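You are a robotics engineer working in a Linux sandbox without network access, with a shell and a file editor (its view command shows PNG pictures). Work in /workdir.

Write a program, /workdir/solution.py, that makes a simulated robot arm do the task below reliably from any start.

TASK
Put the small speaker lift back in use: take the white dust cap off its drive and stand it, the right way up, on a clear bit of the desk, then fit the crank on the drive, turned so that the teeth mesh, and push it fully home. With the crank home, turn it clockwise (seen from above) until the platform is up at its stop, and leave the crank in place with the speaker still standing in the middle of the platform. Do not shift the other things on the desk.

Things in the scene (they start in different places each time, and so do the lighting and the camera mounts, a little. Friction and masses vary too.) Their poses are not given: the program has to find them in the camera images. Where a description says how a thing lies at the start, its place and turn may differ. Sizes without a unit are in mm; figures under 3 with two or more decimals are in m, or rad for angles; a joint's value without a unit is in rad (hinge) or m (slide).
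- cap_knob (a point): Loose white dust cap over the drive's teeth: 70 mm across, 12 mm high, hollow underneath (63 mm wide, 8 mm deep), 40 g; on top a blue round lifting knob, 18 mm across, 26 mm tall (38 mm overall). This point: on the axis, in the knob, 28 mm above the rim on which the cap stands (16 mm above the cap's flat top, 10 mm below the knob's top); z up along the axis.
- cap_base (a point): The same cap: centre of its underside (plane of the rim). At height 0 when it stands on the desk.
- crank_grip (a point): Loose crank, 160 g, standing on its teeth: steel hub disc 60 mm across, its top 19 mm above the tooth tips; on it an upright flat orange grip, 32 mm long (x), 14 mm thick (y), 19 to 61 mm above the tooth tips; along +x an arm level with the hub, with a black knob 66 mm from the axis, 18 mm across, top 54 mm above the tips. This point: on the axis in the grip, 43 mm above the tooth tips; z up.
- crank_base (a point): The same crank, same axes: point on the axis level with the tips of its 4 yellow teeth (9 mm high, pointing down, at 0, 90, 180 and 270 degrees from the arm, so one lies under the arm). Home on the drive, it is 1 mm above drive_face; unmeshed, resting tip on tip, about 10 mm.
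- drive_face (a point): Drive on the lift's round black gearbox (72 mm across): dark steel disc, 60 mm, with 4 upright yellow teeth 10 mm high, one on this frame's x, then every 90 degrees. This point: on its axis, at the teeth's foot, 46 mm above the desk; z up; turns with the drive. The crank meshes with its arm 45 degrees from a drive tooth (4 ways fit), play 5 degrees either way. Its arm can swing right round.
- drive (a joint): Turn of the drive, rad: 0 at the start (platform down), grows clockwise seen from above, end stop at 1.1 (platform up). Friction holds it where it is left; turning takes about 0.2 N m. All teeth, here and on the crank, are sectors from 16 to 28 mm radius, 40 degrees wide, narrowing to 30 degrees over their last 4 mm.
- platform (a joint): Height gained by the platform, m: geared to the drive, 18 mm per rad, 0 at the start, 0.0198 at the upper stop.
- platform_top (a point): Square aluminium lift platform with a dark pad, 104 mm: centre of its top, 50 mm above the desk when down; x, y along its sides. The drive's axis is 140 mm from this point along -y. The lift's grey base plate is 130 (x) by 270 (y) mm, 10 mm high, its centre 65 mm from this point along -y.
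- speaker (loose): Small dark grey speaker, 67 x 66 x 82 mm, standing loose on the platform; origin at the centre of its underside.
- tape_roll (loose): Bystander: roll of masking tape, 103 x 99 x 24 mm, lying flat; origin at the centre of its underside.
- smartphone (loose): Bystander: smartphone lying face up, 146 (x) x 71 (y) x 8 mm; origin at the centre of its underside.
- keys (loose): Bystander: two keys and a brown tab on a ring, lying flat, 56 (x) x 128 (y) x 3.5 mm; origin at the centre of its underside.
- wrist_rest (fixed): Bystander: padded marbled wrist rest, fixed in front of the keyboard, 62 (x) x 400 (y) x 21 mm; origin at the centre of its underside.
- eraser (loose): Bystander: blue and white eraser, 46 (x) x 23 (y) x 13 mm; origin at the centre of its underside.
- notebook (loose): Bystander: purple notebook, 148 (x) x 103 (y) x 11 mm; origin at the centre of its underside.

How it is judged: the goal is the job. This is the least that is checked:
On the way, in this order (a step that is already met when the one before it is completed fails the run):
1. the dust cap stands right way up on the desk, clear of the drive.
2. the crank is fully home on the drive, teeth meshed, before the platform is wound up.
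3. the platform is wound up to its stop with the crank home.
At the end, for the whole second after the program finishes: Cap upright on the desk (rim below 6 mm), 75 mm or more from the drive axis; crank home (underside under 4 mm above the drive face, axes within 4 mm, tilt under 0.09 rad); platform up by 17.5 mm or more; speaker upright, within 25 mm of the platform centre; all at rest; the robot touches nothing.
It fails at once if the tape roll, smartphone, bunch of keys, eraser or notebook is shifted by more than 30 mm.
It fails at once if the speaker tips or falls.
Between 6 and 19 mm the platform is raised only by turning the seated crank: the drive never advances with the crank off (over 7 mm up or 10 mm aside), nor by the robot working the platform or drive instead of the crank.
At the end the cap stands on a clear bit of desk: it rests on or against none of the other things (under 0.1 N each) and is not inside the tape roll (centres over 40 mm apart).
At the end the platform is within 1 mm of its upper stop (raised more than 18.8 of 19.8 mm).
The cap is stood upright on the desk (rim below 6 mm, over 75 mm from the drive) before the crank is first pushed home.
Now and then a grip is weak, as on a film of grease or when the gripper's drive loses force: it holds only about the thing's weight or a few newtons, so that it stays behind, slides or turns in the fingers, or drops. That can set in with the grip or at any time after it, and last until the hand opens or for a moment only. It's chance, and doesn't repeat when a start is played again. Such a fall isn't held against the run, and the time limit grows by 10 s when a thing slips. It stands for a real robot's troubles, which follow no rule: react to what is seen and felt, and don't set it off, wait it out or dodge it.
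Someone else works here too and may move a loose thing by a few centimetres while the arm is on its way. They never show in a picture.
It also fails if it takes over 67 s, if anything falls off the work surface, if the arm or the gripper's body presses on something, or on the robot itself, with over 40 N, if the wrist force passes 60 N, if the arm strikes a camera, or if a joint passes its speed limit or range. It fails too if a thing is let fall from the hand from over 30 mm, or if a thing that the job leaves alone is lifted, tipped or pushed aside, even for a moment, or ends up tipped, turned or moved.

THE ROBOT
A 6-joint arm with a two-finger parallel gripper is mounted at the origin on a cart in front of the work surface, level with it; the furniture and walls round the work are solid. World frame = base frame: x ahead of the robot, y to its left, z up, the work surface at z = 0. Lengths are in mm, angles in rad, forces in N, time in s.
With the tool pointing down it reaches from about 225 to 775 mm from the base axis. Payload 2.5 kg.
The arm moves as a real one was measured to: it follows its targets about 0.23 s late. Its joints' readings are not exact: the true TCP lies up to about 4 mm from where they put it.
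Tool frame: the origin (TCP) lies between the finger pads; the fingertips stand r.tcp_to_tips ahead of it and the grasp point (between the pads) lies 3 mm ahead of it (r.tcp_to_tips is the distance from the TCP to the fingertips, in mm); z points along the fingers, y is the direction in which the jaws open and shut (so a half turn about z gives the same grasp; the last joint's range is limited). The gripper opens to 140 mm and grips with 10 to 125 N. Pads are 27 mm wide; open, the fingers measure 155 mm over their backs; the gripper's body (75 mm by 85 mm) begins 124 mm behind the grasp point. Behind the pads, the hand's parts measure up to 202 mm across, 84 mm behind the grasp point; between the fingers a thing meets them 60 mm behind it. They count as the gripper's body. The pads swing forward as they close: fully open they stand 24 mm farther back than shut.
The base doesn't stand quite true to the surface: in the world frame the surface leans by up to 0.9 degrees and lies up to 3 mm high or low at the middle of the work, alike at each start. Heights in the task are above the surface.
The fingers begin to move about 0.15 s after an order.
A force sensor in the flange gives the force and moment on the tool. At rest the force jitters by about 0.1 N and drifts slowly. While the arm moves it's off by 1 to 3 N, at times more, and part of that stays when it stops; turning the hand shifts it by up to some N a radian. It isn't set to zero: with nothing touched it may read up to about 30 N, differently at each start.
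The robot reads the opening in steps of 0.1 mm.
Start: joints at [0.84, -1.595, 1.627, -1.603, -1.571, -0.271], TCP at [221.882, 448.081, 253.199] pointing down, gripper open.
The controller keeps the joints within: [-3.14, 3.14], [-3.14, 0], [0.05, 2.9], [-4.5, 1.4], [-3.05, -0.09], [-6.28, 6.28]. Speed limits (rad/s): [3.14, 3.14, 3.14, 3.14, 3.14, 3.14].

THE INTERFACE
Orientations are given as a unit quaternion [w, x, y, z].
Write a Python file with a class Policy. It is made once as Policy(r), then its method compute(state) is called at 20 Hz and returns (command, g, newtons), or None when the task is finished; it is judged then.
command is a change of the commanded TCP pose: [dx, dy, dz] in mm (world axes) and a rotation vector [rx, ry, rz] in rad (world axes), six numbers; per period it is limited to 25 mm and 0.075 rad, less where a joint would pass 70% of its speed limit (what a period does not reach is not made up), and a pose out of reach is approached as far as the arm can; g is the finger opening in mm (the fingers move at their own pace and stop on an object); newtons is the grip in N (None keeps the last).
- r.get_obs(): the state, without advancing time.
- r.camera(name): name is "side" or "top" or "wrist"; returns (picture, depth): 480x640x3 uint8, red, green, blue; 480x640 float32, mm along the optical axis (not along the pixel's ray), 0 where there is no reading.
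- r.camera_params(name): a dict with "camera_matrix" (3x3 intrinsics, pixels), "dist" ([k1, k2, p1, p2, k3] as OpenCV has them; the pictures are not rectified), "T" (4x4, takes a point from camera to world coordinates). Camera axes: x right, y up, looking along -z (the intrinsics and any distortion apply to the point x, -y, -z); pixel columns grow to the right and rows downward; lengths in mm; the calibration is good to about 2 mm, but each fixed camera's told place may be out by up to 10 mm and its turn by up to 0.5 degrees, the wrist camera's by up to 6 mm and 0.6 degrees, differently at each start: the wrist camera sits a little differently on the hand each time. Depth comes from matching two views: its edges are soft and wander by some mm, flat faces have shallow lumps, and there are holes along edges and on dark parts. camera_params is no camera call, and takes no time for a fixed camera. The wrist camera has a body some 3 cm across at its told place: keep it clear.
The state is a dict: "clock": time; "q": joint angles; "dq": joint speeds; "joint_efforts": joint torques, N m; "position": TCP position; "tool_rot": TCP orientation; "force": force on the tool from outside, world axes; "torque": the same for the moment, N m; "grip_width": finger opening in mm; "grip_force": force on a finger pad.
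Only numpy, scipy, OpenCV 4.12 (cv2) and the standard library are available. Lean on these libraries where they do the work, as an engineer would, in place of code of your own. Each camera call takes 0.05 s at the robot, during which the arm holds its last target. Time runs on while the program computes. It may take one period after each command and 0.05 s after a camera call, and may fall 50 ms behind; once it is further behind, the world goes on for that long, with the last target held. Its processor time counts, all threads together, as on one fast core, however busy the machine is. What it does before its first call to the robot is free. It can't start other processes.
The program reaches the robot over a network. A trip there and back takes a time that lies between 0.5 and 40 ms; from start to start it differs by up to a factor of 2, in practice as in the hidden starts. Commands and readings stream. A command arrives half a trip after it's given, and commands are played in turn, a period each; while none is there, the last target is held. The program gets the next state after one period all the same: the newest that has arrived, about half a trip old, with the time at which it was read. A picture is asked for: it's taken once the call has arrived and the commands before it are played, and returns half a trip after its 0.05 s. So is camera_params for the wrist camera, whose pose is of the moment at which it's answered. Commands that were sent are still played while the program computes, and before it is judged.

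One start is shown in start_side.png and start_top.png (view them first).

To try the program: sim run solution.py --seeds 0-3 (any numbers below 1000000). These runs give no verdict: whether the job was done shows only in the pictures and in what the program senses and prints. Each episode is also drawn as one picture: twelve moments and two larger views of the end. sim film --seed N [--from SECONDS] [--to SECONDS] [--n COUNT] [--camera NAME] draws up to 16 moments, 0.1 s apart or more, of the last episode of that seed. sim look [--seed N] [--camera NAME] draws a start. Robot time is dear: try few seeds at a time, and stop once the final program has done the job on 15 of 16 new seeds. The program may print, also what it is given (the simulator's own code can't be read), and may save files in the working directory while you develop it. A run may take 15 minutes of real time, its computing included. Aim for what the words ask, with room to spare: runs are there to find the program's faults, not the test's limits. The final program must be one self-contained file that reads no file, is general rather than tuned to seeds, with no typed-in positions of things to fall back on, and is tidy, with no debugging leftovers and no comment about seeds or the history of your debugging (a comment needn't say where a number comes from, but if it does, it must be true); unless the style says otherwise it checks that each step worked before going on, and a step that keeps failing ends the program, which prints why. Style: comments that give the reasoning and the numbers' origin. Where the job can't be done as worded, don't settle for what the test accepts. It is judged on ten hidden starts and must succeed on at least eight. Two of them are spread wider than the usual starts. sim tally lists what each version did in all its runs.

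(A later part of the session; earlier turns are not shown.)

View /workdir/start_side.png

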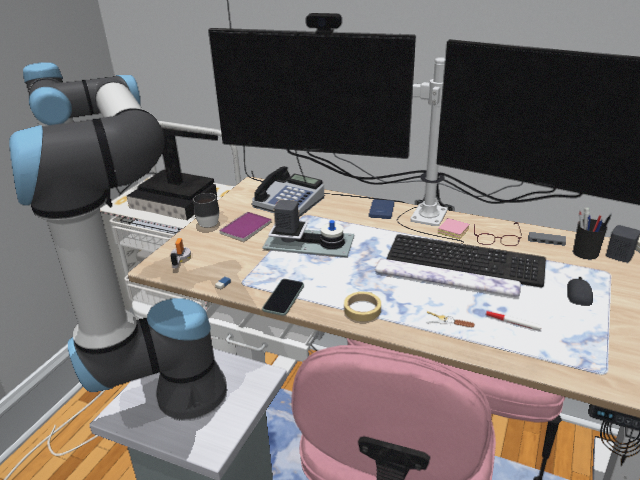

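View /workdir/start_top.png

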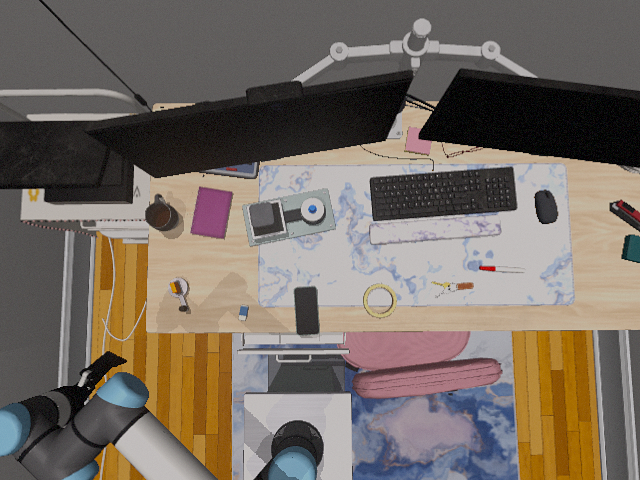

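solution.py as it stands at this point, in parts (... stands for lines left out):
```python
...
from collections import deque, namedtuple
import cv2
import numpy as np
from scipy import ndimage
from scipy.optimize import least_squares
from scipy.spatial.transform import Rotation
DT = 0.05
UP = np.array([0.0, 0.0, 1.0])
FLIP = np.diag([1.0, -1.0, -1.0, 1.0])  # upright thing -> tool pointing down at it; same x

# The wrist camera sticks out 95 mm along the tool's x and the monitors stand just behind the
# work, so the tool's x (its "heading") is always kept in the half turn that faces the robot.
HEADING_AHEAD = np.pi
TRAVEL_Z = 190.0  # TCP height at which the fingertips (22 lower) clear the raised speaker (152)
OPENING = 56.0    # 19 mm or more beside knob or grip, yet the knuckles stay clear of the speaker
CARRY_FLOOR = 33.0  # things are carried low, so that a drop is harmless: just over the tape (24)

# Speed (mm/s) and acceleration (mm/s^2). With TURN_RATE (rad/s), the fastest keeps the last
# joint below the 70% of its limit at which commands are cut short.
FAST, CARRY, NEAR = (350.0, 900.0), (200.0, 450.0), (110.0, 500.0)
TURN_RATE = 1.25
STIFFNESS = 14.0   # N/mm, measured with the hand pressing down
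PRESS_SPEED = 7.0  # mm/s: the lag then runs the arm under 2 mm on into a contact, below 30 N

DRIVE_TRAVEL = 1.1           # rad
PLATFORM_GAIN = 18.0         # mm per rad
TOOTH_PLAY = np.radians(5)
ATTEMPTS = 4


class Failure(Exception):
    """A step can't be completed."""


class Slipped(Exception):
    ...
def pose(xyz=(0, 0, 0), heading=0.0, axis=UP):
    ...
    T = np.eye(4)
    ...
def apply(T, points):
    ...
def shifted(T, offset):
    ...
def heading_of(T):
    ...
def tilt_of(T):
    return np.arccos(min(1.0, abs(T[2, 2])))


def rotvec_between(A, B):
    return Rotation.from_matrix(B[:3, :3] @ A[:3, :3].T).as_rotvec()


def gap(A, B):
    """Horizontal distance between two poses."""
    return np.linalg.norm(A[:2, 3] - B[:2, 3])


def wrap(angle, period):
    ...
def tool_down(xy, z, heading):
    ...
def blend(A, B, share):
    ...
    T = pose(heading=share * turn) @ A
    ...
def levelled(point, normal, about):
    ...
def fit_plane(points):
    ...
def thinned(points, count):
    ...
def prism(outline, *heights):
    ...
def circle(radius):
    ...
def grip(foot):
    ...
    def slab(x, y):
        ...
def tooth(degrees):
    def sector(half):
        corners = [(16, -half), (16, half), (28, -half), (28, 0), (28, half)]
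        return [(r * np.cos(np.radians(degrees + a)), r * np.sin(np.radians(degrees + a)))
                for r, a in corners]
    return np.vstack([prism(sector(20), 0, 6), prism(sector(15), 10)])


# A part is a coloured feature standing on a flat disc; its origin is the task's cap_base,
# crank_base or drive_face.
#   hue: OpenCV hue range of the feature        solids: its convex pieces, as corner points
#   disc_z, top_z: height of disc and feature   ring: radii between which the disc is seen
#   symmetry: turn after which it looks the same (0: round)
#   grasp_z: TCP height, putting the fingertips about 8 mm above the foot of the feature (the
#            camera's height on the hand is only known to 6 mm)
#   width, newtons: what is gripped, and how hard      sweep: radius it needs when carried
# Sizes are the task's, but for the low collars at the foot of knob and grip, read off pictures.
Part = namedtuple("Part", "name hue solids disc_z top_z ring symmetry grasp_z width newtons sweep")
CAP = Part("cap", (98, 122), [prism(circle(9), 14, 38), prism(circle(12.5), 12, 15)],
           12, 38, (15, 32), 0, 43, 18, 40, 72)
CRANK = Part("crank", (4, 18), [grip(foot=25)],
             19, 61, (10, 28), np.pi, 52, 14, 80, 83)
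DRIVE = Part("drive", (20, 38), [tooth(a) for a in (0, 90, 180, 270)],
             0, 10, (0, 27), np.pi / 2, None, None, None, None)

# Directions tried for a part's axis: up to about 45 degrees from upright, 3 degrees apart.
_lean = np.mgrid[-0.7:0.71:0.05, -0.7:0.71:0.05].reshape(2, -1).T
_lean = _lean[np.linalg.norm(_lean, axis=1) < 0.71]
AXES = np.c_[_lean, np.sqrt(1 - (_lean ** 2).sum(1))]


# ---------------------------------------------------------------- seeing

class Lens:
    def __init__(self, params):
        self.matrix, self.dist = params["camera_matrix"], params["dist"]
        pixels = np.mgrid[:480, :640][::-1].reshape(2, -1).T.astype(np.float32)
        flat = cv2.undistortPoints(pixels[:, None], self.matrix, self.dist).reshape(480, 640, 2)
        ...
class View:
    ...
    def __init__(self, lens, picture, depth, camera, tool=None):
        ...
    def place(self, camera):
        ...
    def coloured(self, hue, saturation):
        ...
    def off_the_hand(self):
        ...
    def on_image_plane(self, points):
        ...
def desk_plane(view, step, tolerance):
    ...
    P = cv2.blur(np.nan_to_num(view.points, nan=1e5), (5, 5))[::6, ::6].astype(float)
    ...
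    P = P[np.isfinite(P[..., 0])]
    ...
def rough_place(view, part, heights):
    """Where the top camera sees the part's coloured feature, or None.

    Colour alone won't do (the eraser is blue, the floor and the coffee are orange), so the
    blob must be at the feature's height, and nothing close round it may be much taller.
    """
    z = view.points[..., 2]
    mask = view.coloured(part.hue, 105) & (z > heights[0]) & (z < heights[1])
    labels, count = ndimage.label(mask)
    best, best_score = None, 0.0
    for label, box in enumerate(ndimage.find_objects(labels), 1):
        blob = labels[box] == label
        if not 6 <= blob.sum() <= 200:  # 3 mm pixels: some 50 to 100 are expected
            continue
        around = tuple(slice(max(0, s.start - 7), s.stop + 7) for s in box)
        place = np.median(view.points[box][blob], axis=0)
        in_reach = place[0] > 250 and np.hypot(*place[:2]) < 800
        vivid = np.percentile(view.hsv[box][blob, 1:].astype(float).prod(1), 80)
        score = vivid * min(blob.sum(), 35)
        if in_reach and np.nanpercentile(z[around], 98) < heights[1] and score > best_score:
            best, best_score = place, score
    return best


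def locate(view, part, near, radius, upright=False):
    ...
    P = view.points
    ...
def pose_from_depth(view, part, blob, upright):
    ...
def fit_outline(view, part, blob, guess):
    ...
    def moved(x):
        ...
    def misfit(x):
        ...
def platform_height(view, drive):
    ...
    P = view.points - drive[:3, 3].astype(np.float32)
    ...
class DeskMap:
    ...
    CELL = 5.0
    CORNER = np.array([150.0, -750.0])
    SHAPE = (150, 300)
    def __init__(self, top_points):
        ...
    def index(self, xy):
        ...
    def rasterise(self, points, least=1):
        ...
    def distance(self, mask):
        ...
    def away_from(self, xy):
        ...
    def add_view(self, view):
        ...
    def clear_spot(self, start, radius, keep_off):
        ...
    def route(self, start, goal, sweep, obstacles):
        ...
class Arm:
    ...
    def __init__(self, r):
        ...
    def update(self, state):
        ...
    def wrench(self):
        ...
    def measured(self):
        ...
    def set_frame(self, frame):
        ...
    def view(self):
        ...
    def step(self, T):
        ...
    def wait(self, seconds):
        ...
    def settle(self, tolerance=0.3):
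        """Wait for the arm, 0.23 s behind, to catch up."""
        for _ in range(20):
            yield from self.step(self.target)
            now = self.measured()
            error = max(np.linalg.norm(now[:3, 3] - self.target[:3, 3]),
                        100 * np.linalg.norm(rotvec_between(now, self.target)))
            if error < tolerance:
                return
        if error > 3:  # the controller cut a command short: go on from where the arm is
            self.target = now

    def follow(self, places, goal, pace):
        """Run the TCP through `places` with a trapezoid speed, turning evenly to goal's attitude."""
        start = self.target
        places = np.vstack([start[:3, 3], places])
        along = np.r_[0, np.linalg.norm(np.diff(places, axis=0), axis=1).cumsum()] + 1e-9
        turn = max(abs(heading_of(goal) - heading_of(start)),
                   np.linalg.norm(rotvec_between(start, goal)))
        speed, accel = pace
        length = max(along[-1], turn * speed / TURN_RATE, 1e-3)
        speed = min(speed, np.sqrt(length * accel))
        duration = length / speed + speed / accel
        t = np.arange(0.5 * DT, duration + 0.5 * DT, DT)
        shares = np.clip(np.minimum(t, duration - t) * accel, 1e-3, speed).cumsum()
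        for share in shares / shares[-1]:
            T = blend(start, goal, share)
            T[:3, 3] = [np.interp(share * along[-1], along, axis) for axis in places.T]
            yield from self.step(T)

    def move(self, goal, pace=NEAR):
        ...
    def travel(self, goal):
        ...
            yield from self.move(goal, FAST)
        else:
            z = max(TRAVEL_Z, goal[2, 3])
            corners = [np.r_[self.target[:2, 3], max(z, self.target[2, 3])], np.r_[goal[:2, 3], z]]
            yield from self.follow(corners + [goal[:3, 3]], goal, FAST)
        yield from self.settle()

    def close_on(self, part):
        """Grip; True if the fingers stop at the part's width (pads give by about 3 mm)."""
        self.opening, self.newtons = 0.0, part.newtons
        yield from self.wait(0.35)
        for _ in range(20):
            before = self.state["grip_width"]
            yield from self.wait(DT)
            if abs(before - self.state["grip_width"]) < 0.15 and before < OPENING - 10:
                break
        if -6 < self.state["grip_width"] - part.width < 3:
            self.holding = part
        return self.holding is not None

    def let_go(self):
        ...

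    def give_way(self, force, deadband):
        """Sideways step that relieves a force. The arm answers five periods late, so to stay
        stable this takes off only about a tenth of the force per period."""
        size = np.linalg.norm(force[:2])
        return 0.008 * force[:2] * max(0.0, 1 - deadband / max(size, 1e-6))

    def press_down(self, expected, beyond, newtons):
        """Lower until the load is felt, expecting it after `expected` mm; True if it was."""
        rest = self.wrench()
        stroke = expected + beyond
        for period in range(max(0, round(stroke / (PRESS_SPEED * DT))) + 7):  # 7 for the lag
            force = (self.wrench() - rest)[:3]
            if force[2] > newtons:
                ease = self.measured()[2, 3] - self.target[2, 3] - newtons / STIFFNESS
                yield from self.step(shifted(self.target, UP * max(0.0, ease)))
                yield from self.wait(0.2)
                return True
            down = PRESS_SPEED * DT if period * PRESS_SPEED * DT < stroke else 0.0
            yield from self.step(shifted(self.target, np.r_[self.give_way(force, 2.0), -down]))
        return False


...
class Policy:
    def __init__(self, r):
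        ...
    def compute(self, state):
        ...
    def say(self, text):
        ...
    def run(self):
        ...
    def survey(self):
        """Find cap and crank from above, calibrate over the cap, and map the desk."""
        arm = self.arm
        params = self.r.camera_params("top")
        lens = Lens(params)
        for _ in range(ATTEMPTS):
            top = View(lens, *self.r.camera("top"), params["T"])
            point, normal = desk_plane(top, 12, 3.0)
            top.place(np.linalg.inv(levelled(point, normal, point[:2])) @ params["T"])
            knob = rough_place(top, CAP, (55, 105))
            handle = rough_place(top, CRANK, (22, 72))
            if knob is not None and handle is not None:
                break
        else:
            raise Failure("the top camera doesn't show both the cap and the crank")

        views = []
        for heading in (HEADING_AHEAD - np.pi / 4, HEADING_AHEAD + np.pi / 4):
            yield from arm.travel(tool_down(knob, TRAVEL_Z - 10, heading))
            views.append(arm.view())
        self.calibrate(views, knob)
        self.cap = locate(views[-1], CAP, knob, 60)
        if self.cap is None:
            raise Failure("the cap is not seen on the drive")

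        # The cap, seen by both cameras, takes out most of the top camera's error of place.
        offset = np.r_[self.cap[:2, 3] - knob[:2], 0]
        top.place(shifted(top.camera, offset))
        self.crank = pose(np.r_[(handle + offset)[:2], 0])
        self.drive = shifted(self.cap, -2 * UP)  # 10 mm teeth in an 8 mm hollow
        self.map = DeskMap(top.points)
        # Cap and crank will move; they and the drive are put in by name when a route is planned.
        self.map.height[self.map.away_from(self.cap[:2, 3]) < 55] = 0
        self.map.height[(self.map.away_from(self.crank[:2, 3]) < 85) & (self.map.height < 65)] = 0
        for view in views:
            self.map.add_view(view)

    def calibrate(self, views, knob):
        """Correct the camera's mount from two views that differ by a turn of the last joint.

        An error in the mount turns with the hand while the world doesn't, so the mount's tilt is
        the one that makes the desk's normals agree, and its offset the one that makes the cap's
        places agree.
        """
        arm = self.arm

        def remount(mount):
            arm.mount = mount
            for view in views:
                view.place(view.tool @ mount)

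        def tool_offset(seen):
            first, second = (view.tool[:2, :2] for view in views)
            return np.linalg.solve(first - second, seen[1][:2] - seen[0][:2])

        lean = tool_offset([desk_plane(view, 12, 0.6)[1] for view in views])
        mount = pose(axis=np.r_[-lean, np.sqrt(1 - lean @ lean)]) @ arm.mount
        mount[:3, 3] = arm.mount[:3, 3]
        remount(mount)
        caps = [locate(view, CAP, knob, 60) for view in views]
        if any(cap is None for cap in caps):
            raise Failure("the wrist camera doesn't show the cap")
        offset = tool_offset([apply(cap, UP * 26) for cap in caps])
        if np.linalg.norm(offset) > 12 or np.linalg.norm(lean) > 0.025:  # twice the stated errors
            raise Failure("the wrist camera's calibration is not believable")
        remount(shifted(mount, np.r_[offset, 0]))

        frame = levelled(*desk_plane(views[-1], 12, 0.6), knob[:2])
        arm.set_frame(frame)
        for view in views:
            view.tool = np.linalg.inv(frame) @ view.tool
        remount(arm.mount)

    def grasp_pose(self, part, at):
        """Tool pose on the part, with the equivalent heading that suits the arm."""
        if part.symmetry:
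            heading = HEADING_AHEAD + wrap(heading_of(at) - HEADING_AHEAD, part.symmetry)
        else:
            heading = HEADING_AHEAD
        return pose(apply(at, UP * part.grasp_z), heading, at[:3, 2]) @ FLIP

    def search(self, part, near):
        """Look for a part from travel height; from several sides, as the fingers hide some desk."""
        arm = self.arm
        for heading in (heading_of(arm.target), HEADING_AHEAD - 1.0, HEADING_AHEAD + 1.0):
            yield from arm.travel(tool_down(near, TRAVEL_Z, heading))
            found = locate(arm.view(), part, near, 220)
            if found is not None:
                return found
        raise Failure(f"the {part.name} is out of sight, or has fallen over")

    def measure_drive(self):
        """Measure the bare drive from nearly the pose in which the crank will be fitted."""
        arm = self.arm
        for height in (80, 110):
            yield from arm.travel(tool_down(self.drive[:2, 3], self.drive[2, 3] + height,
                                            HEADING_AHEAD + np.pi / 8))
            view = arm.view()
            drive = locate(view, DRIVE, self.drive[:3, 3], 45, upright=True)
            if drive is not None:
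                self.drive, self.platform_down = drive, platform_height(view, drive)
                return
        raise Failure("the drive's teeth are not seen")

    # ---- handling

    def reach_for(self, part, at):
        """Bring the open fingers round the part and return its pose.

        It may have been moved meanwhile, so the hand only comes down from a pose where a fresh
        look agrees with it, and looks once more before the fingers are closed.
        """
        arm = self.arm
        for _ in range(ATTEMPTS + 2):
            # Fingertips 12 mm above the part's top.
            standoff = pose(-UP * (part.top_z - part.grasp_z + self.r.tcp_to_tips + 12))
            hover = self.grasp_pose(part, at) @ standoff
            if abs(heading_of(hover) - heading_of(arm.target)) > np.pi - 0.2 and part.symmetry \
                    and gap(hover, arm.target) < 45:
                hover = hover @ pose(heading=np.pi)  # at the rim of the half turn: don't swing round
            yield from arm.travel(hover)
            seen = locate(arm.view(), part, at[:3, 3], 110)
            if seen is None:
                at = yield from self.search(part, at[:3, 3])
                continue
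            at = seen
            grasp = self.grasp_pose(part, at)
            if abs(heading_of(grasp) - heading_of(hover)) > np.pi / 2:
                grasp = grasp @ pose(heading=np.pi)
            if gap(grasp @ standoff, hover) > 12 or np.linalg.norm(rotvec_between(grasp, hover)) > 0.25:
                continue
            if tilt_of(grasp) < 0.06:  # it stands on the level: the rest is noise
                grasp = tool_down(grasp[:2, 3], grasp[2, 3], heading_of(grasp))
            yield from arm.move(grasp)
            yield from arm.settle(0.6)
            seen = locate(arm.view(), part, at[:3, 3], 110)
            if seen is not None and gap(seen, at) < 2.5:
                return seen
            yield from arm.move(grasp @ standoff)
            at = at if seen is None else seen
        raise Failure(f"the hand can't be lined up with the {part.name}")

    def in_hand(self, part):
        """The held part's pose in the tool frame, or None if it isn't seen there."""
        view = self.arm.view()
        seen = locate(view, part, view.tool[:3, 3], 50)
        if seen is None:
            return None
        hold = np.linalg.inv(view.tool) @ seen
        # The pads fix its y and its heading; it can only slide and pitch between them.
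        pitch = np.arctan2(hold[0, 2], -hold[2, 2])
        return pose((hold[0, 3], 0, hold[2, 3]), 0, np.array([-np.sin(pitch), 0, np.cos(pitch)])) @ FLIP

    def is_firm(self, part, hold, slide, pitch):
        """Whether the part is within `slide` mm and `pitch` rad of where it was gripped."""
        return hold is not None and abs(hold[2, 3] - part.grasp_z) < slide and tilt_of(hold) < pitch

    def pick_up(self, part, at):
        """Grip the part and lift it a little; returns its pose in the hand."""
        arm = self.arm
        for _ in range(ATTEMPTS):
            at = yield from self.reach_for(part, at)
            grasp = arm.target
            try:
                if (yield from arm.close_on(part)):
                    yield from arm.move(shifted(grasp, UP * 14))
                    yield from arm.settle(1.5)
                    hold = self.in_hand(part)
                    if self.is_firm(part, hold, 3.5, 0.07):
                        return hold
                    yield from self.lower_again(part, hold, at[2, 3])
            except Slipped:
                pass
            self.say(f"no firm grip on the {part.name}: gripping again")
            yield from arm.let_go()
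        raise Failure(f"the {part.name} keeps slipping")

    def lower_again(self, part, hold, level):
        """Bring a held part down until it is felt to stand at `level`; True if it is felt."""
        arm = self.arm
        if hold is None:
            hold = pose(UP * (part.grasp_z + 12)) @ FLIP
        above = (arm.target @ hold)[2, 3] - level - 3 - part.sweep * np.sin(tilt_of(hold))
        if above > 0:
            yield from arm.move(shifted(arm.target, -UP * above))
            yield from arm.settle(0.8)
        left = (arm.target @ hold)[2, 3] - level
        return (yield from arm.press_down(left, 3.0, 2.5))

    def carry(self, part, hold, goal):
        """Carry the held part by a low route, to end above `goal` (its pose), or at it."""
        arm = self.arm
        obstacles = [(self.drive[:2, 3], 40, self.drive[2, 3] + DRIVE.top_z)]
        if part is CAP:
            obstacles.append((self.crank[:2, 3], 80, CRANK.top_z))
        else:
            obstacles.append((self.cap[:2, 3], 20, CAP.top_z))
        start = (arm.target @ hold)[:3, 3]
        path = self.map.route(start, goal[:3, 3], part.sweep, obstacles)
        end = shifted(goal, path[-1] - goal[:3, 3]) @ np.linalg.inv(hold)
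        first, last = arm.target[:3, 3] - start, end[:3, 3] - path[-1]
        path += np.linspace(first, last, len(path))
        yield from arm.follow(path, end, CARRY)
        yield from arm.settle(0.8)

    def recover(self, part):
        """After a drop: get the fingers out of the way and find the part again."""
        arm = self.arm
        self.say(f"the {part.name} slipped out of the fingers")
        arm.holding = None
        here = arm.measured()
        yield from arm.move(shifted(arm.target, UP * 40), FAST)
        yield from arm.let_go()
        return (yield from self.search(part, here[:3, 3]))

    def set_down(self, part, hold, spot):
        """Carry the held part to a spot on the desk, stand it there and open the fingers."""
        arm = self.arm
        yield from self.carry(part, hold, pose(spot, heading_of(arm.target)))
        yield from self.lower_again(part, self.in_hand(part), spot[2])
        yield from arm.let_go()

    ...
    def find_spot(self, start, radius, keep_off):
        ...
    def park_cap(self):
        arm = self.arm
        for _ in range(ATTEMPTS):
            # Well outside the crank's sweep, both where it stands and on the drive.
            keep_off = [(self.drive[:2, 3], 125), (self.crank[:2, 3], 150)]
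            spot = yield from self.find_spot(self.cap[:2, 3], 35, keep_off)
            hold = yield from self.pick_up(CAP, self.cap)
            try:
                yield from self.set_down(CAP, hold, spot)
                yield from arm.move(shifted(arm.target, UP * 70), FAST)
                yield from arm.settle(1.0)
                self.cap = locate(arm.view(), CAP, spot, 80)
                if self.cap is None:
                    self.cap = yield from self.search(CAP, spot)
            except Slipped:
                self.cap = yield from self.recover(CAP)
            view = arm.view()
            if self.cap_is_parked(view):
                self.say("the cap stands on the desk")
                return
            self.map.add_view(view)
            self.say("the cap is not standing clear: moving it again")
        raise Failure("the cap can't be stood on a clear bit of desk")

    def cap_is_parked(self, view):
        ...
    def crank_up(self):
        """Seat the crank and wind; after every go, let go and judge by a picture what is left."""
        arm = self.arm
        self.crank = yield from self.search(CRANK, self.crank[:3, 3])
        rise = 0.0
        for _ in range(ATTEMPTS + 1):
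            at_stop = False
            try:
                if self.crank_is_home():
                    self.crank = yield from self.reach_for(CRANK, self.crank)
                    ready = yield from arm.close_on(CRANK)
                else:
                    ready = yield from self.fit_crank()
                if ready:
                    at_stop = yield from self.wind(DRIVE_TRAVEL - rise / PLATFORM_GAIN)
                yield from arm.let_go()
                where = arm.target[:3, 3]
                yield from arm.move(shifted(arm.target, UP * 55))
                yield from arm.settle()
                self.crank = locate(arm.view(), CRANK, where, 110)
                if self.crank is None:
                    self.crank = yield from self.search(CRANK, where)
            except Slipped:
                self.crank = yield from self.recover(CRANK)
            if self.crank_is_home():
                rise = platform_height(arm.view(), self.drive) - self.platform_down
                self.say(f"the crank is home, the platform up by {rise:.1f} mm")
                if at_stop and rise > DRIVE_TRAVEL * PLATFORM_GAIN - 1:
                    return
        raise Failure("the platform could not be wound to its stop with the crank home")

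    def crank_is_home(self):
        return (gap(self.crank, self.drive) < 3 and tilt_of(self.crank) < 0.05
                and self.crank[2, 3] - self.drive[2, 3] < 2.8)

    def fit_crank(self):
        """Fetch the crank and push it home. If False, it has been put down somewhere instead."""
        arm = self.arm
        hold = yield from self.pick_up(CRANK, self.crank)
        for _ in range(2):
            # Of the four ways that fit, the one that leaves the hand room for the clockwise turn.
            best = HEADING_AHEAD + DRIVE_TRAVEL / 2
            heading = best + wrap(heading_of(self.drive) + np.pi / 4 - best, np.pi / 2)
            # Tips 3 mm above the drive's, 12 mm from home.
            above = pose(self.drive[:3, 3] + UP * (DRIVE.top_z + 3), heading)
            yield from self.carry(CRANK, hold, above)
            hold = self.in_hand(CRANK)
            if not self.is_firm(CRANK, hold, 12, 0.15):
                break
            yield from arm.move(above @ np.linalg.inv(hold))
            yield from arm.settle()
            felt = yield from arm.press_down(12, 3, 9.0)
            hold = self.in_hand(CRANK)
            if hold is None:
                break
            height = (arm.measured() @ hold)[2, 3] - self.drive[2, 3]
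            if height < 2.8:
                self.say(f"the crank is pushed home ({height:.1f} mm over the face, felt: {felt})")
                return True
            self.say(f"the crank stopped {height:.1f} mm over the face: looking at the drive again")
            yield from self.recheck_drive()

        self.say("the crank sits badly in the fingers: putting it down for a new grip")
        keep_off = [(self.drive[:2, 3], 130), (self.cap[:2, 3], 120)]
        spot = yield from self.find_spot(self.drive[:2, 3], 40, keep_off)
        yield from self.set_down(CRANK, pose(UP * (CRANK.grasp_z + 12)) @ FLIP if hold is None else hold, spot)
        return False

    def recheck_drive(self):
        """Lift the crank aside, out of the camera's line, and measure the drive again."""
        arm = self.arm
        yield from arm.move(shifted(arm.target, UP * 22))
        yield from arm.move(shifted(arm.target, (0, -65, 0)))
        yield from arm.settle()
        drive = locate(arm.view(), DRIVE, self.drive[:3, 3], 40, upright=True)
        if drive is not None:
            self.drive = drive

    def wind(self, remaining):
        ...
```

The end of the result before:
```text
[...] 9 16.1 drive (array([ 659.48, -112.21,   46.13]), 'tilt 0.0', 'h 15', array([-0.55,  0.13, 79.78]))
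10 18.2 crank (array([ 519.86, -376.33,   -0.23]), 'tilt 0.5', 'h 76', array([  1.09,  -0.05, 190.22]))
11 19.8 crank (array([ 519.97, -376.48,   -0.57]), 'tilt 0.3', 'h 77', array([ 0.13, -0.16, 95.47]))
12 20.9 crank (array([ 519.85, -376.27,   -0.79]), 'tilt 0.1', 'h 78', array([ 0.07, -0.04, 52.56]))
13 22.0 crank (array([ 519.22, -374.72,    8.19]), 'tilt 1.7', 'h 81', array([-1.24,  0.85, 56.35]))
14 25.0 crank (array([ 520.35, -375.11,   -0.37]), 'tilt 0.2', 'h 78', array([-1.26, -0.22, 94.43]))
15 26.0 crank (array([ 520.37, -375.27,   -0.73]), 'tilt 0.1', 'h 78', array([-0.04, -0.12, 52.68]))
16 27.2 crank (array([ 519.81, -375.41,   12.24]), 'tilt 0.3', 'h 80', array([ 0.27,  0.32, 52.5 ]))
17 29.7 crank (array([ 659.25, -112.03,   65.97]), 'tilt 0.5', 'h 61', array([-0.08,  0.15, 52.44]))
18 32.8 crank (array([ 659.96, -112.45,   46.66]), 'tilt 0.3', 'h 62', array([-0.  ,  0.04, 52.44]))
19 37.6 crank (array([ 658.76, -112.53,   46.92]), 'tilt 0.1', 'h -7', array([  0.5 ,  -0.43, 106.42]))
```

```bash
cd /workdir; python3 - <<'E'
s=open('solution.py').read()
def rep(a,b,n=1):
    global s
    assert s.count(a)>=1,a
    s=s.replace(a,b)
def between(a,b,new):
    global s
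    i=s.index(a);j=s.index(b,i);s=s[:i]+new+s[j:]

between("    def grasp_pose(","    def search(",'''    def grasp_pose(self, part, at, ahead):
        """Tool pose on the part, with the equivalent heading that is nearest to `ahead`."""
        axis, tilt = at[:3, 2], tilt_of(at)
        heading, symmetry = heading_of(at), part.symmetry
        if not symmetry:
            # A round knob goes between the jaws any way round; if it leans, so that it leans
            # along the pads.
            heading, symmetry = (np.arctan2(axis[1], axis[0]) if tilt > LEVEL else ahead), np.pi
        # Favour the hand's present heading a little, lest noise swing it to and fro.
        ahead += np.clip(heading_of(self.arm.target) - ahead, -0.2, 0.2)
        heading = ahead + wrap(heading - ahead, symmetry)
        # The hand leans with a part that was dropped askew, as far as the things round it allow.
        place = apply(at, UP * part.grasp_z)
        if tilt > LEVEL:
            lean = min(tilt, 0.4)
            axis = np.r_[axis[:2] * np.sin(lean) / np.sin(tilt), np.cos(lean)]
        wrist = place + 330 * axis
        if tilt <= LEVEL or self.map.to_monitor[self.map.index(wrist[:2])] < 80:
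            axis = UP
        return pose(place, heading, axis) @ FLIP

''')
between("    def reach_for(","    def in_hand(",'''    def reach_for(self, part, at, ahead=HEADING_AHEAD):
        """Bring the open fingers round the part and return its pose.

        It may have been moved meanwhile, so the hand only comes down from a pose where a fresh
        look agrees with it, and looks once more before the fingers are closed.
        """
        arm = self.arm
        # Fingertips 12 mm above the part's top.
        standoff = pose(-UP * (part.top_z - part.grasp_z + self.r.tcp_to_tips + 12))
        for _ in range(ATTEMPTS + 2):
            hover = self.grasp_pose(part, at, ahead) @ standoff
            yield from arm.travel(hover)
            seen = locate(arm.view(), part, at[:3, 3], 110)
            if seen is None:
                at = yield from self.search(part, at[:3, 3])
                continue
            at = seen
            grasp = self.grasp_pose(part, at, ahead)
            if gap(grasp @ standoff, hover) > 12 or angle_between(grasp, hover) > 0.25:
                continue
            yield from arm.move(grasp)
            yield from arm.settle(0.6)
            seen = locate(arm.view(), part, at[:3, 3], 110)
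            if seen is not None and gap(seen, at) < 3:
                return seen
            yield from arm.move(grasp @ standoff)
            at = at if seen is None else seen
        raise Failure(f"the hand can't be lined up with the {part.name}")

''')
between("    def is_firm(","    def recover(",'''    def pick_up(self, part, at):
        """Grip the part and lift it a little; returns its pose in the hand."""
        arm = self.arm
        for _ in range(ATTEMPTS):
            at = yield from self.reach_for(part, at)
            # A part that lay askew is bound to shift as the fingers close.
            slide, pitch = (3.5, 0.07) if tilt_of(at) <= LEVEL else (10, 0.7)
            try:
                if (yield from arm.close_on(part)):
                    yield from arm.move(shifted(arm.target, UP * 14))
                    yield from arm.settle(1.5)
                    hold = self.in_hand(part)
                    if sits_well(part, hold, slide, pitch):
                        return hold
                    yield from self.lower(part, hold, at[2, 3])
            except Slipped:
                pass
            self.say(f"no firm grip on the {part.name}: gripping again")
            yield from arm.let_go()
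        raise Failure(f"the {part.name} keeps slipping")

    def lower(self, part, hold, level):
        """Bring a held part down until it is felt to stand at `level`, or should be there."""
        arm = self.arm
        above = (arm.target @ lowest_hold(part, hold))[2, 3] - level - 3
        if above > 0:
            yield from arm.move(shifted(arm.target, -UP * above))
            yield from arm.settle(0.8)
        under_tcp = part.grasp_z if hold is None else hold[2, 3]
        yield from arm.press_down(arm.target[2, 3] - under_tcp - level + 3, 2.5)

    def carry(self, part, hold, goal, fussy=False):
        """Carry the held part by a low route, to end above the pose `goal`.

        If the grip is felt to give, the hand stops and looks, as the part may now hang lower.
        Returns its pose in the hand at the end; if `fussy`, as soon as it no longer sits well.
        """
        arm = self.arm
        obstacles = [(self.drive[:2, 3], 40, self.drive[2, 3] + DRIVE.top_z)]
        if part is CAP:
            obstacles.append((self.crank[:2, 3], 80, CRANK.top_z))
        else:
            obstacles.append((self.cap[:2, 3], 20, CAP.top_z))
        for _ in range(ATTEMPTS):
            if fussy and not sits_well(part, hold):
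                return hold
            low = lowest_hold(part, hold)
            start = (arm.target @ low)[:3, 3]
            path = self.map.route(start, goal[:3, 3], part.sweep, obstacles)
            end = shifted(goal, path[-1] - goal[:3, 3]) @ np.linalg.inv(low)
            path += np.linspace(arm.target[:3, 3] - start, end[:3, 3] - path[-1], len(path))
            arrived = yield from arm.while_grip_holds(arm.follow(path, end, CARRY))
            yield from arm.settle(0.8)
            hold = self.in_hand(part)
            if arrived:
                return hold
            self.say(f"the grip on the {part.name} gave a little")
        raise Failure(f"the {part.name} keeps sliding in the fingers")

''')
rep('''        arm = self.arm
        yield from self.carry(part, hold, pose(spot, heading_of(arm.target)))
        yield from self.lower_again(part, self.in_hand(part), spot[2])
''','''        arm = self.arm
        hold = yield from self.carry(part, hold, pose(spot, heading_of(arm.target)))
        yield from self.lower(part, hold, spot[2])
''')
rep('''    def close_on(self''','''    def while_grip_holds(self, motion):
        """Play a motion, but break it off (False) if the force on the pads sags."""
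        firm = self.state["grip_force"]
        for command in motion:
            yield command
            if self.state["grip_force"] < 0.65 * firm:
                return False
        return True

    def close_on(self''')
rep('''    def press_down(self, expected, beyond, newtons):
        """Lower until the load is felt, expecting it after `expected` mm; True if it was."""
        rest = self.wrench()
        stroke = expected + beyond
''','''    def press_down(self, stroke, newtons):
        """Lower by up to `stroke` mm, until this load is felt."""
        rest = self.wrench()
''')
rep('''                yield from self.wait(0.2)
                return True
            down''','''                yield from self.wait(0.2)
                return
            down''')
rep('''np.r_[self.give_way(force, 2.0), -down]))
        return False
''','''np.r_[self.give_way(force, 2.0), -down]))
''')
rep('''def gap(A, B):''','''def angle_between(A, B):
    return np.linalg.norm(rotvec_between(A, B))


def gap(A, B):''')
rep("100 * np.linalg.norm(rotvec_between(now, self.target)))","100 * angle_between(now, self.target))")
rep('''abs(heading_of(goal) - heading_of(start)),
                   np.linalg.norm(rotvec_between(start, goal)))''',"abs(heading_of(goal) - heading_of(start)), angle_between(start, goal))")
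rep("ATTEMPTS = 4\n","HOME = 2.8                   # mm over the drive's face: home is 1, tip on tip 10\nLEVEL = 0.06                 # rad: a part seen to lean less than this stands level\nATTEMPTS = 4\n")
rep('''# ---------------------------------------------------------------- seeing''','''def sits_well(part, hold, slide=12.0, pitch=0.15):
    """Whether a held part (`hold`: its pose in the tool frame, None if it isn't seen) is within
    `slide` mm and `pitch` rad of where it was gripped. The hand can make up for this much."""
    return hold is not None and abs(hold[2, 3] - part.grasp_z) < slide and tilt_of(hold) < pitch


def lowest_hold(part, hold):
    """The hold to keep clearances by: a part that hangs askew counts as a level one hanging as
    low as its lowest edge, and one that isn't seen as hanging from the very fingertips."""
    if hold is None:
        return pose(UP * (part.grasp_z + 30)) @ FLIP
    if tilt_of(hold) < 0.15:
        return hold
    return pose(hold[:3, 3] + UP * part.radius * np.sin(tilt_of(hold))) @ FLIP


# ---------------------------------------------------------------- seeing''')
rep('''#   width, newtons: what is gripped, and how hard      sweep: radius it needs when carried
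''','''#   width, newtons: what is gripped, and how hard      radius: its farthest point from the axis
''')
rep('''Part = namedtuple("Part", "name hue solids disc_z top_z ring symmetry grasp_z width newtons sweep")''','''Part = namedtuple("Part", "name hue solids disc_z top_z ring symmetry grasp_z width newtons radius")''')
rep("43, 18, 40, 72)","43, 18, 40, 35)");rep("52, 14, 80, 83)","52, 14, 80, 75)")
rep("path = self.map.route(start, goal[:3, 3], part.sweep, obstacles)","path = self.map.route(start, goal[:3, 3], max(part.radius, HAND_RADIUS) + 8, obstacles)")
rep("CARRY_FLOOR = 33.0 ","HAND_RADIUS = 65.0  # over the knuckles, with the fingers shut\nCARRY_FLOOR = 33.0 ")
rep("(self.crank[:2, 3], 150)]","(self.crank[:2, 3], 165)]")
rep("# Well outside the crank's sweep, both where it stands and on the drive.","# Outside the crank's sweep on the drive, and on the desk even if it has been moved.")
rep('''            if self.cap_is_parked(view):
                self.say("the cap stands on the desk")
                return
            self.map.add_view(view)
''','''            self.map.add_view(view)
            if self.cap_is_parked(view):
                self.say("the cap stands on the desk")
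                return
''')
rep('''            found = locate(arm.view(), part, near, 220)
            if found is not None:
''','''            view = arm.view()
            found = locate(view, part, near, 220)
            if found is not None:
                self.map.add_view(view)
''')
rep('''                if self.crank_is_home():
                    self.crank = yield from self.reach_for(CRANK, self.crank)
''','''                if self.crank_is_home():
                    self.crank = yield from self.reach_for(CRANK, self.crank,
                                                           HEADING_AHEAD + remaining / 2)
''')
rep("        rise = 0.0\n","        remaining = DRIVE_TRAVEL\n")
rep("self.wind(DRIVE_TRAVEL - rise / PLATFORM_GAIN)","self.wind(remaining)")
rep('''                if at_stop and rise > DRIVE_TRAVEL * PLATFORM_GAIN - 1:
''','''                remaining = max(0.0, DRIVE_TRAVEL - rise / PLATFORM_GAIN)
                if at_stop and remaining * PLATFORM_GAIN < 1:
''')
rep("self.drive[2, 3] < 2.8)","self.drive[2, 3] < HOME)")
between("            yield from self.carry(CRANK, hold, above)","    def recheck_drive",'''            hold = yield from self.carry(CRANK, hold, above, fussy=True)
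            if not sits_well(CRANK, hold):
                break
            yield from arm.move(above @ np.linalg.inv(hold))
            yield from arm.settle()
            yield from arm.press_down(12 + 3, 9.0)
            hold = self.in_hand(CRANK)
            if hold is None:
                break
            height = (arm.measured() @ hold)[2, 3] - self.drive[2, 3]
            if height < HOME:
                self.say(f"the crank is pushed home, {height:.1f} mm over the drive's face")
                return True
            self.say(f"the crank stopped {height:.1f} mm over the face: looking at the drive again")
            yield from self.recheck_drive()

        self.say("putting the crank down for a new grip")
        keep_off = [(self.drive[:2, 3], 130), (self.cap[:2, 3], 120)]
        spot = yield from self.find_spot(arm.target[:2, 3], 45, keep_off)
        yield from self.set_down(CRANK, hold, spot)
        return False

''')
open('solution.py','w').write(s)
E
for s in $(seq 20 43); do sim look --seed $s --camera top; done >/dev/null; ls -t pics/look* | head -24 | sort -V > lk; python3 -c "
import cv2,numpy as np
F=open('lk').read().split();I=[cv2.imread(f) for f in F]
J=[i[150:345,130:500] for i in I]
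cv2.imwrite('m.png',cv2.resize(np.vstack([np.hstack(J[i:i+4]) for i in range(0,24,4)]),None,fx=1.3,fy=1.3))
for i in I:
  h=cv2.cvtColor(i,cv2.COLOR_BGR2HSV)[180:315,155:490];o=[]
  for lo,hi in [((98,105,45),(122,255,255)),((4,105,45),(18,255,255))]:
    m=cv2.inRange(h,lo,hi);n,l,st,c=cv2.connectedComponentsWithStats(m)
    o.append(max([(int(np.percentile(h[l==k][:,1].astype(int)*h[l==k][:,2],80)),int(st[k,4]),np.median(h[l==k],0).tolist()) for k in range(1,n) if st[k,4]>20],default=None))
  print(o)
"
```

View /workdir/m.png

```text
[(38688, 49, [107.0, 215.0, 173.0]), (54825, 80, [16.0, 255.0, 199.5])]
[(29841, 43, [109.0, 146.0, 194.0]), (45320, 66, [12.0, 165.0, 133.0])]
[(40260, 51, [106.0, 185.0, 211.0]), (29068, 84, [11.0, 160.0, 170.0])]
[(39441, 50, [106.0, 219.5, 169.5]), (53805, 73, [15.0, 255.0, 196.0])]
[(28683, 44, [107.0, 141.0, 192.5]), (23454, 79, [10.0, 135.0, 163.0])]
[(29106, 45, [110.0, 145.0, 180.0]), (58905, 91, [14.0, 190.0, 178.0])]
[(32472, 49, [108.0, 156.0, 198.0]), (44860, 24, [14.5, 196.5, 200.5])]
[(39800, 51, [107.0, 208.0, 176.0]), (49915, 30, [14.5, 255.0, 139.5])]
[(41596, 53, [107.0, 203.0, 194.0]), (55590, 64, [14.0, 255.0, 106.0])]
[(37233, 50, [107.0, 197.0, 181.0]), (58140, 70, [15.0, 255.0, 217.5])]
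[(33226, 48, [109.0, 173.0, 180.5]), (55080, 69, [16.0, 255.0, 204.0])]
[(37199, 48, [106.0, 172.5, 198.0]), (37842, 49, [14.0, 255.0, 84.0])]
[(40846, 55, [105.0, 202.0, 192.0]), (24946, 82, [11.0, 156.0, 152.0])]
[(46956, 52, [107.0, 220.5, 197.0]), (25428, 21, [11.0, 151.0, 156.0])]
[(29616, 48, [109.0, 135.0, 202.0]), (37474, 43, [16.0, 167.0, 208.0])]
[(28972, 39, [109.0, 143.0, 191.0]), (38586, 50, [14.0, 174.0, 215.0])]
[(34272, 48, [108.0, 159.5, 197.5]), (33615, 39, [13.0, 184.0, 115.0])]
[(40590, 51, [105.0, 194.0, 196.0]), (25242, 87, [11.0, 164.0, 149.0])]
[(34667, 52, [107.0, 164.5, 195.5]), (37830, 29, [14.0, 178.0, 168.0])]
[(42072, 49, [106.0, 196.0, 207.0]), (40245, 52, [13.0, 255.0, 106.0])]
[(32249, 48, [108.0, 151.0, 195.0]), (42874, 61, [14.0, 178.0, 211.0])]
[(26605, 35, [110.0, 125.0, 201.0]), (56058, 65, [15.0, 232.0, 186.0])]
[(29095, 47, [107.0, 132.0, 206.0]), (42785, 71, [14.0, 185.0, 199.0])]
[(37674, 51, [106.0, 180.0, 200.0]), (35908, 23, [13.0, 255.0, 104.0])]
```

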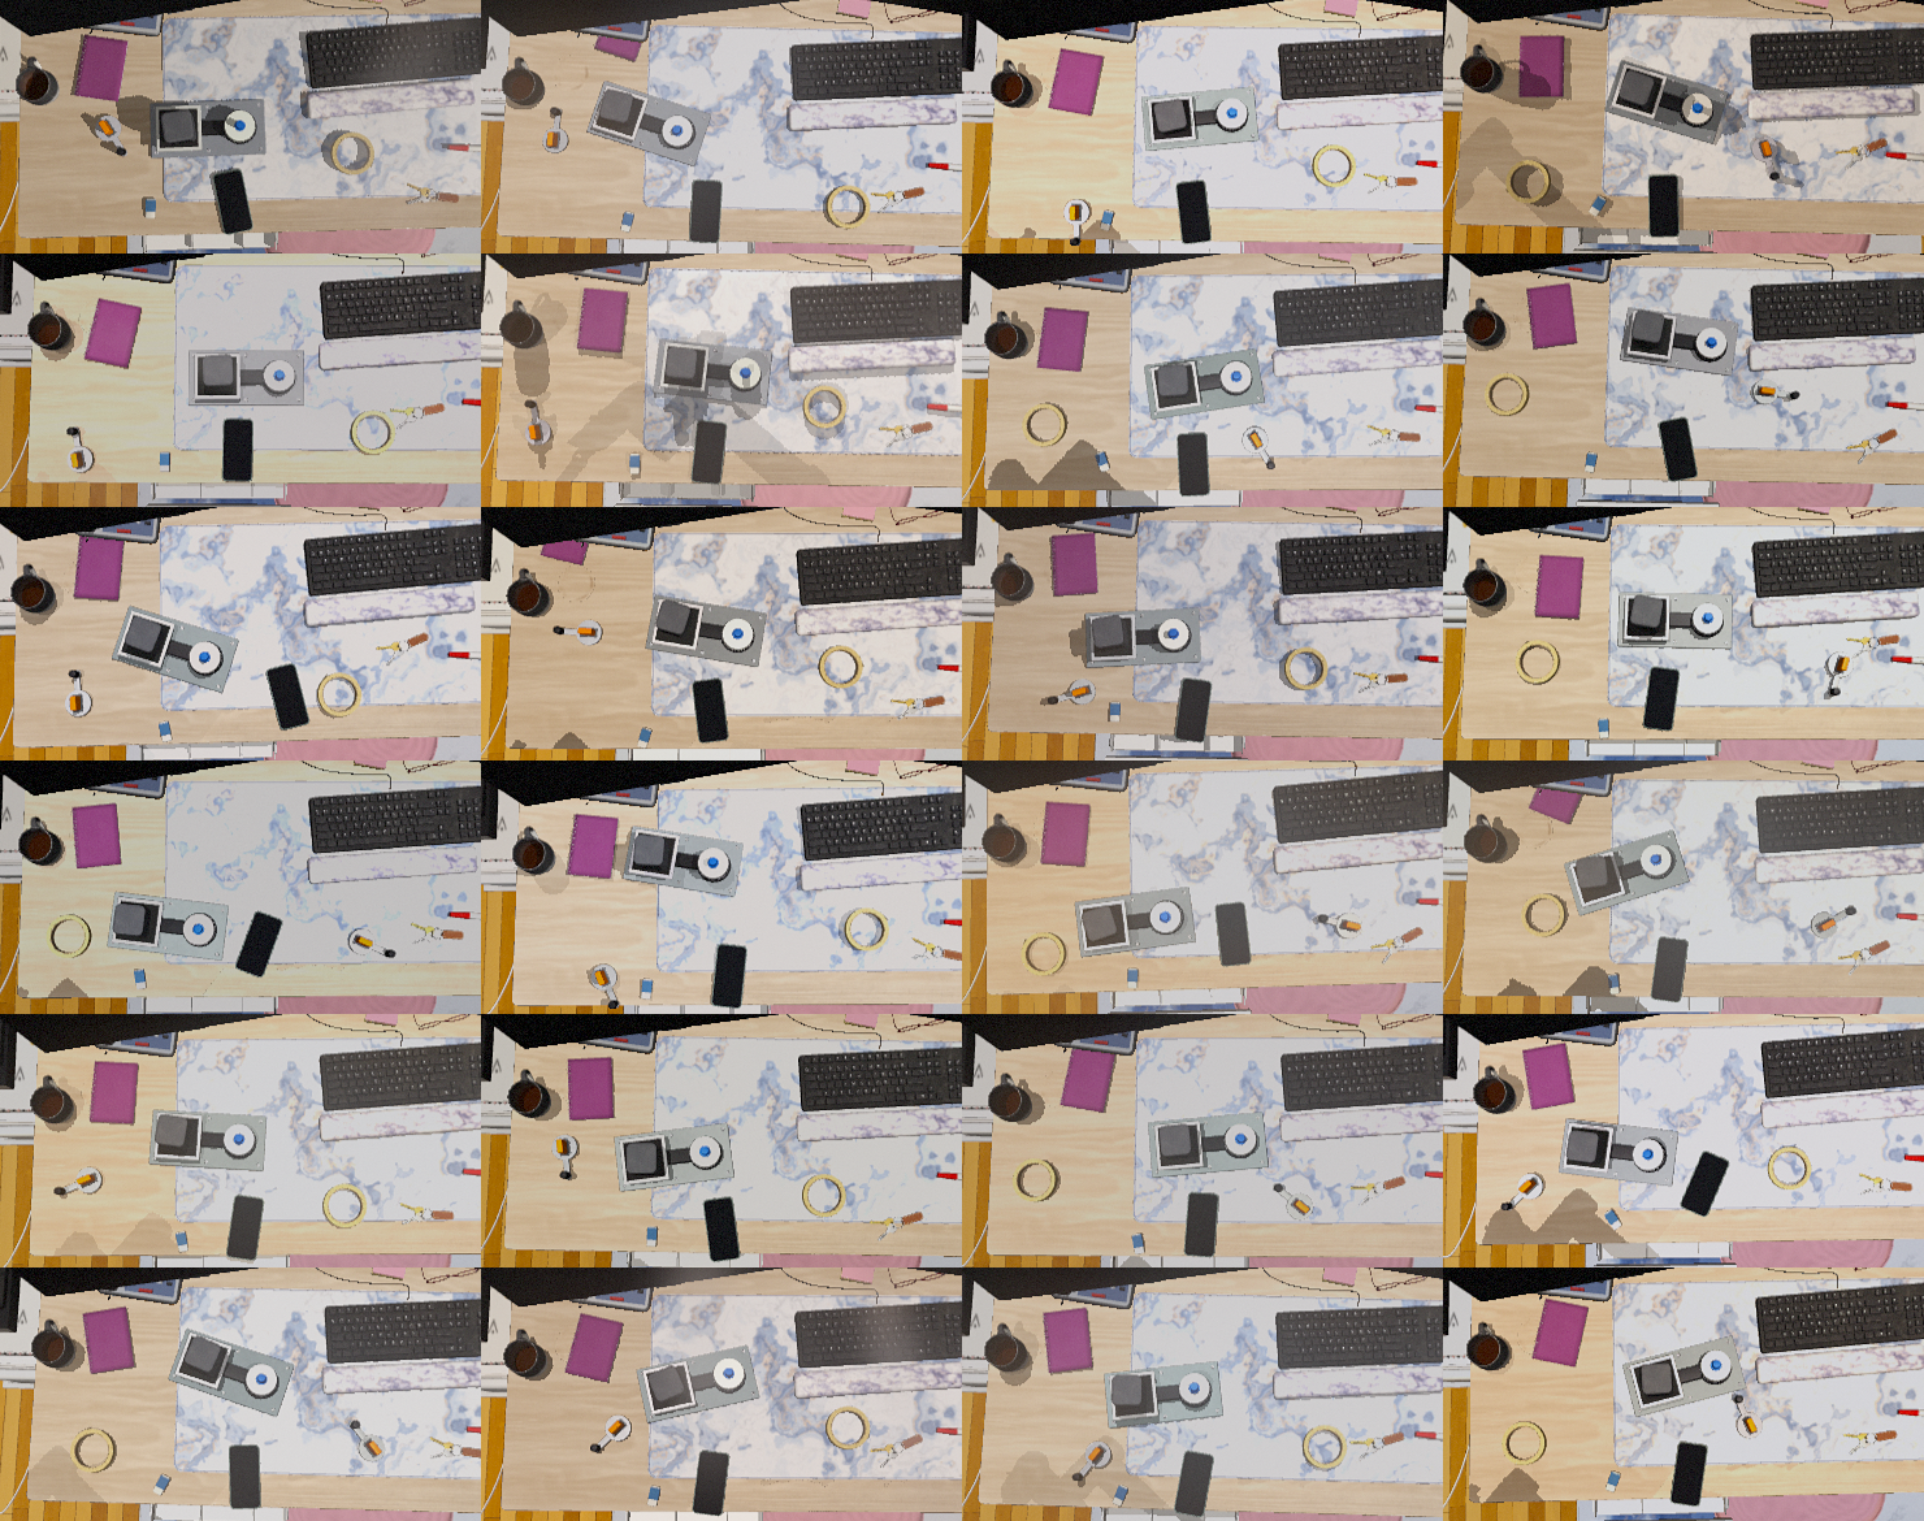

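```bash
cd /workdir; python3 - <<'E'
import cv2,numpy as np
F=open('lk').read().split()
for k,(u,v) in {2:(1076-962,212),4:(80,458-254),12:(362,941-761),13:(602-481,977-761)}.items():
    h=cv2.cvtColor(cv2.imread(F[k]),cv2.COLOR_BGR2HSV);u=int(u/1.3)+130;v=int(v/1.3)+150
    w=h[v-9:v+9,u-9:u+9].reshape(-1,3);w=w[(w[:,1]>130)&(w[:,2]>190)];print(len(w),np.percentile(w,[10,50,90],axis=0).tolist())
s=open('solution.py').read()
s=s.replace('Part("crank", (4, 18)','Part("crank", (4, 26)').replace("view.coloured(part.hue, 105)","view.coloured(part.hue, 90)").replace("CRANK, (22, 72)","CRANK, (29, 74)")
s=s.replace("#   hue: OpenCV hue range of the feature        solids: its convex pieces, as corner points\n","#   hue: OpenCV hue range of the feature (bright light turns the orange grip yellow)\n#   solids: the feature's convex pieces, as corner points\n")
open('solution.py','w').write(s)
E
rm d/run* d/more*; python3 mkdev.py False; sim run dev.py --seeds 22,24,32,33
```

```text
40 [[21.0, 238.7, 214.9], [24.0, 255.0, 218.0], [25.0, 255.0, 227.1]]
44 [[17.3, 204.6, 197.0], [23.0, 237.0, 199.5], [24.0, 255.0, 207.7]]
35 [[21.4, 255.0, 195.0], [23.0, 255.0, 197.0], [24.0, 255.0, 203.2]]
46 [[17.0, 255.0, 208.5], [20.0, 255.0, 218.0], [21.0, 255.0, 223.0]]
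seed 22: ran (34.89 s, 0.22 s of it while the program computed)
  peaks (forces smoothed over 0.04 s; joint_speed as a share of its limit): {'wrist_N': 19.17, 'joint_speed': 0.45}
  printed:
    log 220484676
     14.2 s  the cap stands on the desk
     28.4 s  the crank is pushed home, 0.6 mm over the drive's face
     33.5 s  the crank is home, the platform up by 19.6 mm
     33.5 s  done
    mount [ 2.61 -1.11  0.  ] [ 0.14 -0.2  -0.  ] desk [-0.83 -0.31]
seed 24: ran (35.5 s, 0.33 s of it while the program computed)
  peaks (forces smoothed over 0.04 s; joint_speed as a share of its limit): {'wrist_N': 17.32, 'joint_speed': 0.47}; upsets: ['crank was moved 35 mm at 0.7 s']
  printed:
    log 220484221
     14.2 s  the cap stands on the desk
     29.2 s  the crank is pushed home, 0.5 mm over the drive's face
     34.2 s  the crank is home, the platform up by 19.4 mm
     34.2 s  done
    mount [-3.93  3.42  0.  ] [-0.18 -0.15  0.  ] desk [-0.82 -0.29]
seed 32: ran (34.69 s, 0.28 s of it while the program computed)
  peaks (forces smoothed over 0.04 s; joint_speed as a share of its limit): {'wrist_N': 21.3, 'joint_speed': 0.53}
  printed:
    log 220484523
      WEAK 8.76 cap 25 set_down/carry/while_grip_holds
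      9.3 s  the grip on the cap gave a little
     14.4 s  the cap stands on the desk
     28.4 s  the crank is pushed home, 0.7 mm over the drive's face
     33.3 s  the crank is home, the platform up by 20.0 mm
     33.3 s  done
    mount [-0.21 -0.53  0.  ] [-0.23  0.05  0.  ] desk [-0.83 -0.37]
seed 33: ran (34.01 s, 0.29 s of it while the program computed)
  peaks (forces smoothed over 0.04 s; joint_speed as a share of its limit): {'wrist_N': 11.98, 'joint_speed': 0.44}; upsets: ['crank was moved 18 mm at 1.2 s']
  printed:
    log 220484574
     14.0 s  the cap stands on the desk
      WEAK 21.09 crank 42 fit_crank/pick_up/move/follow/step
     27.7 s  the crank is pushed home, 0.9 mm over the drive's face
     32.7 s  the crank is home, the platform up by 20.1 mm
     32.7 s  done
    mount [-4.36 -1.23  0.  ] [-0.14 -0.14  0.  ] desk [-0.84 -0.34]
seed 22 drawn, picture: /workdir/pics/film_23_22.png
seed 24 drawn, picture: /workdir/pics/film_23_24.png
seed 32 drawn, picture: /workdir/pics/film_23_32.png
seed 33 drawn, picture: /workdir/pics/film_23_33.png
4 run
```

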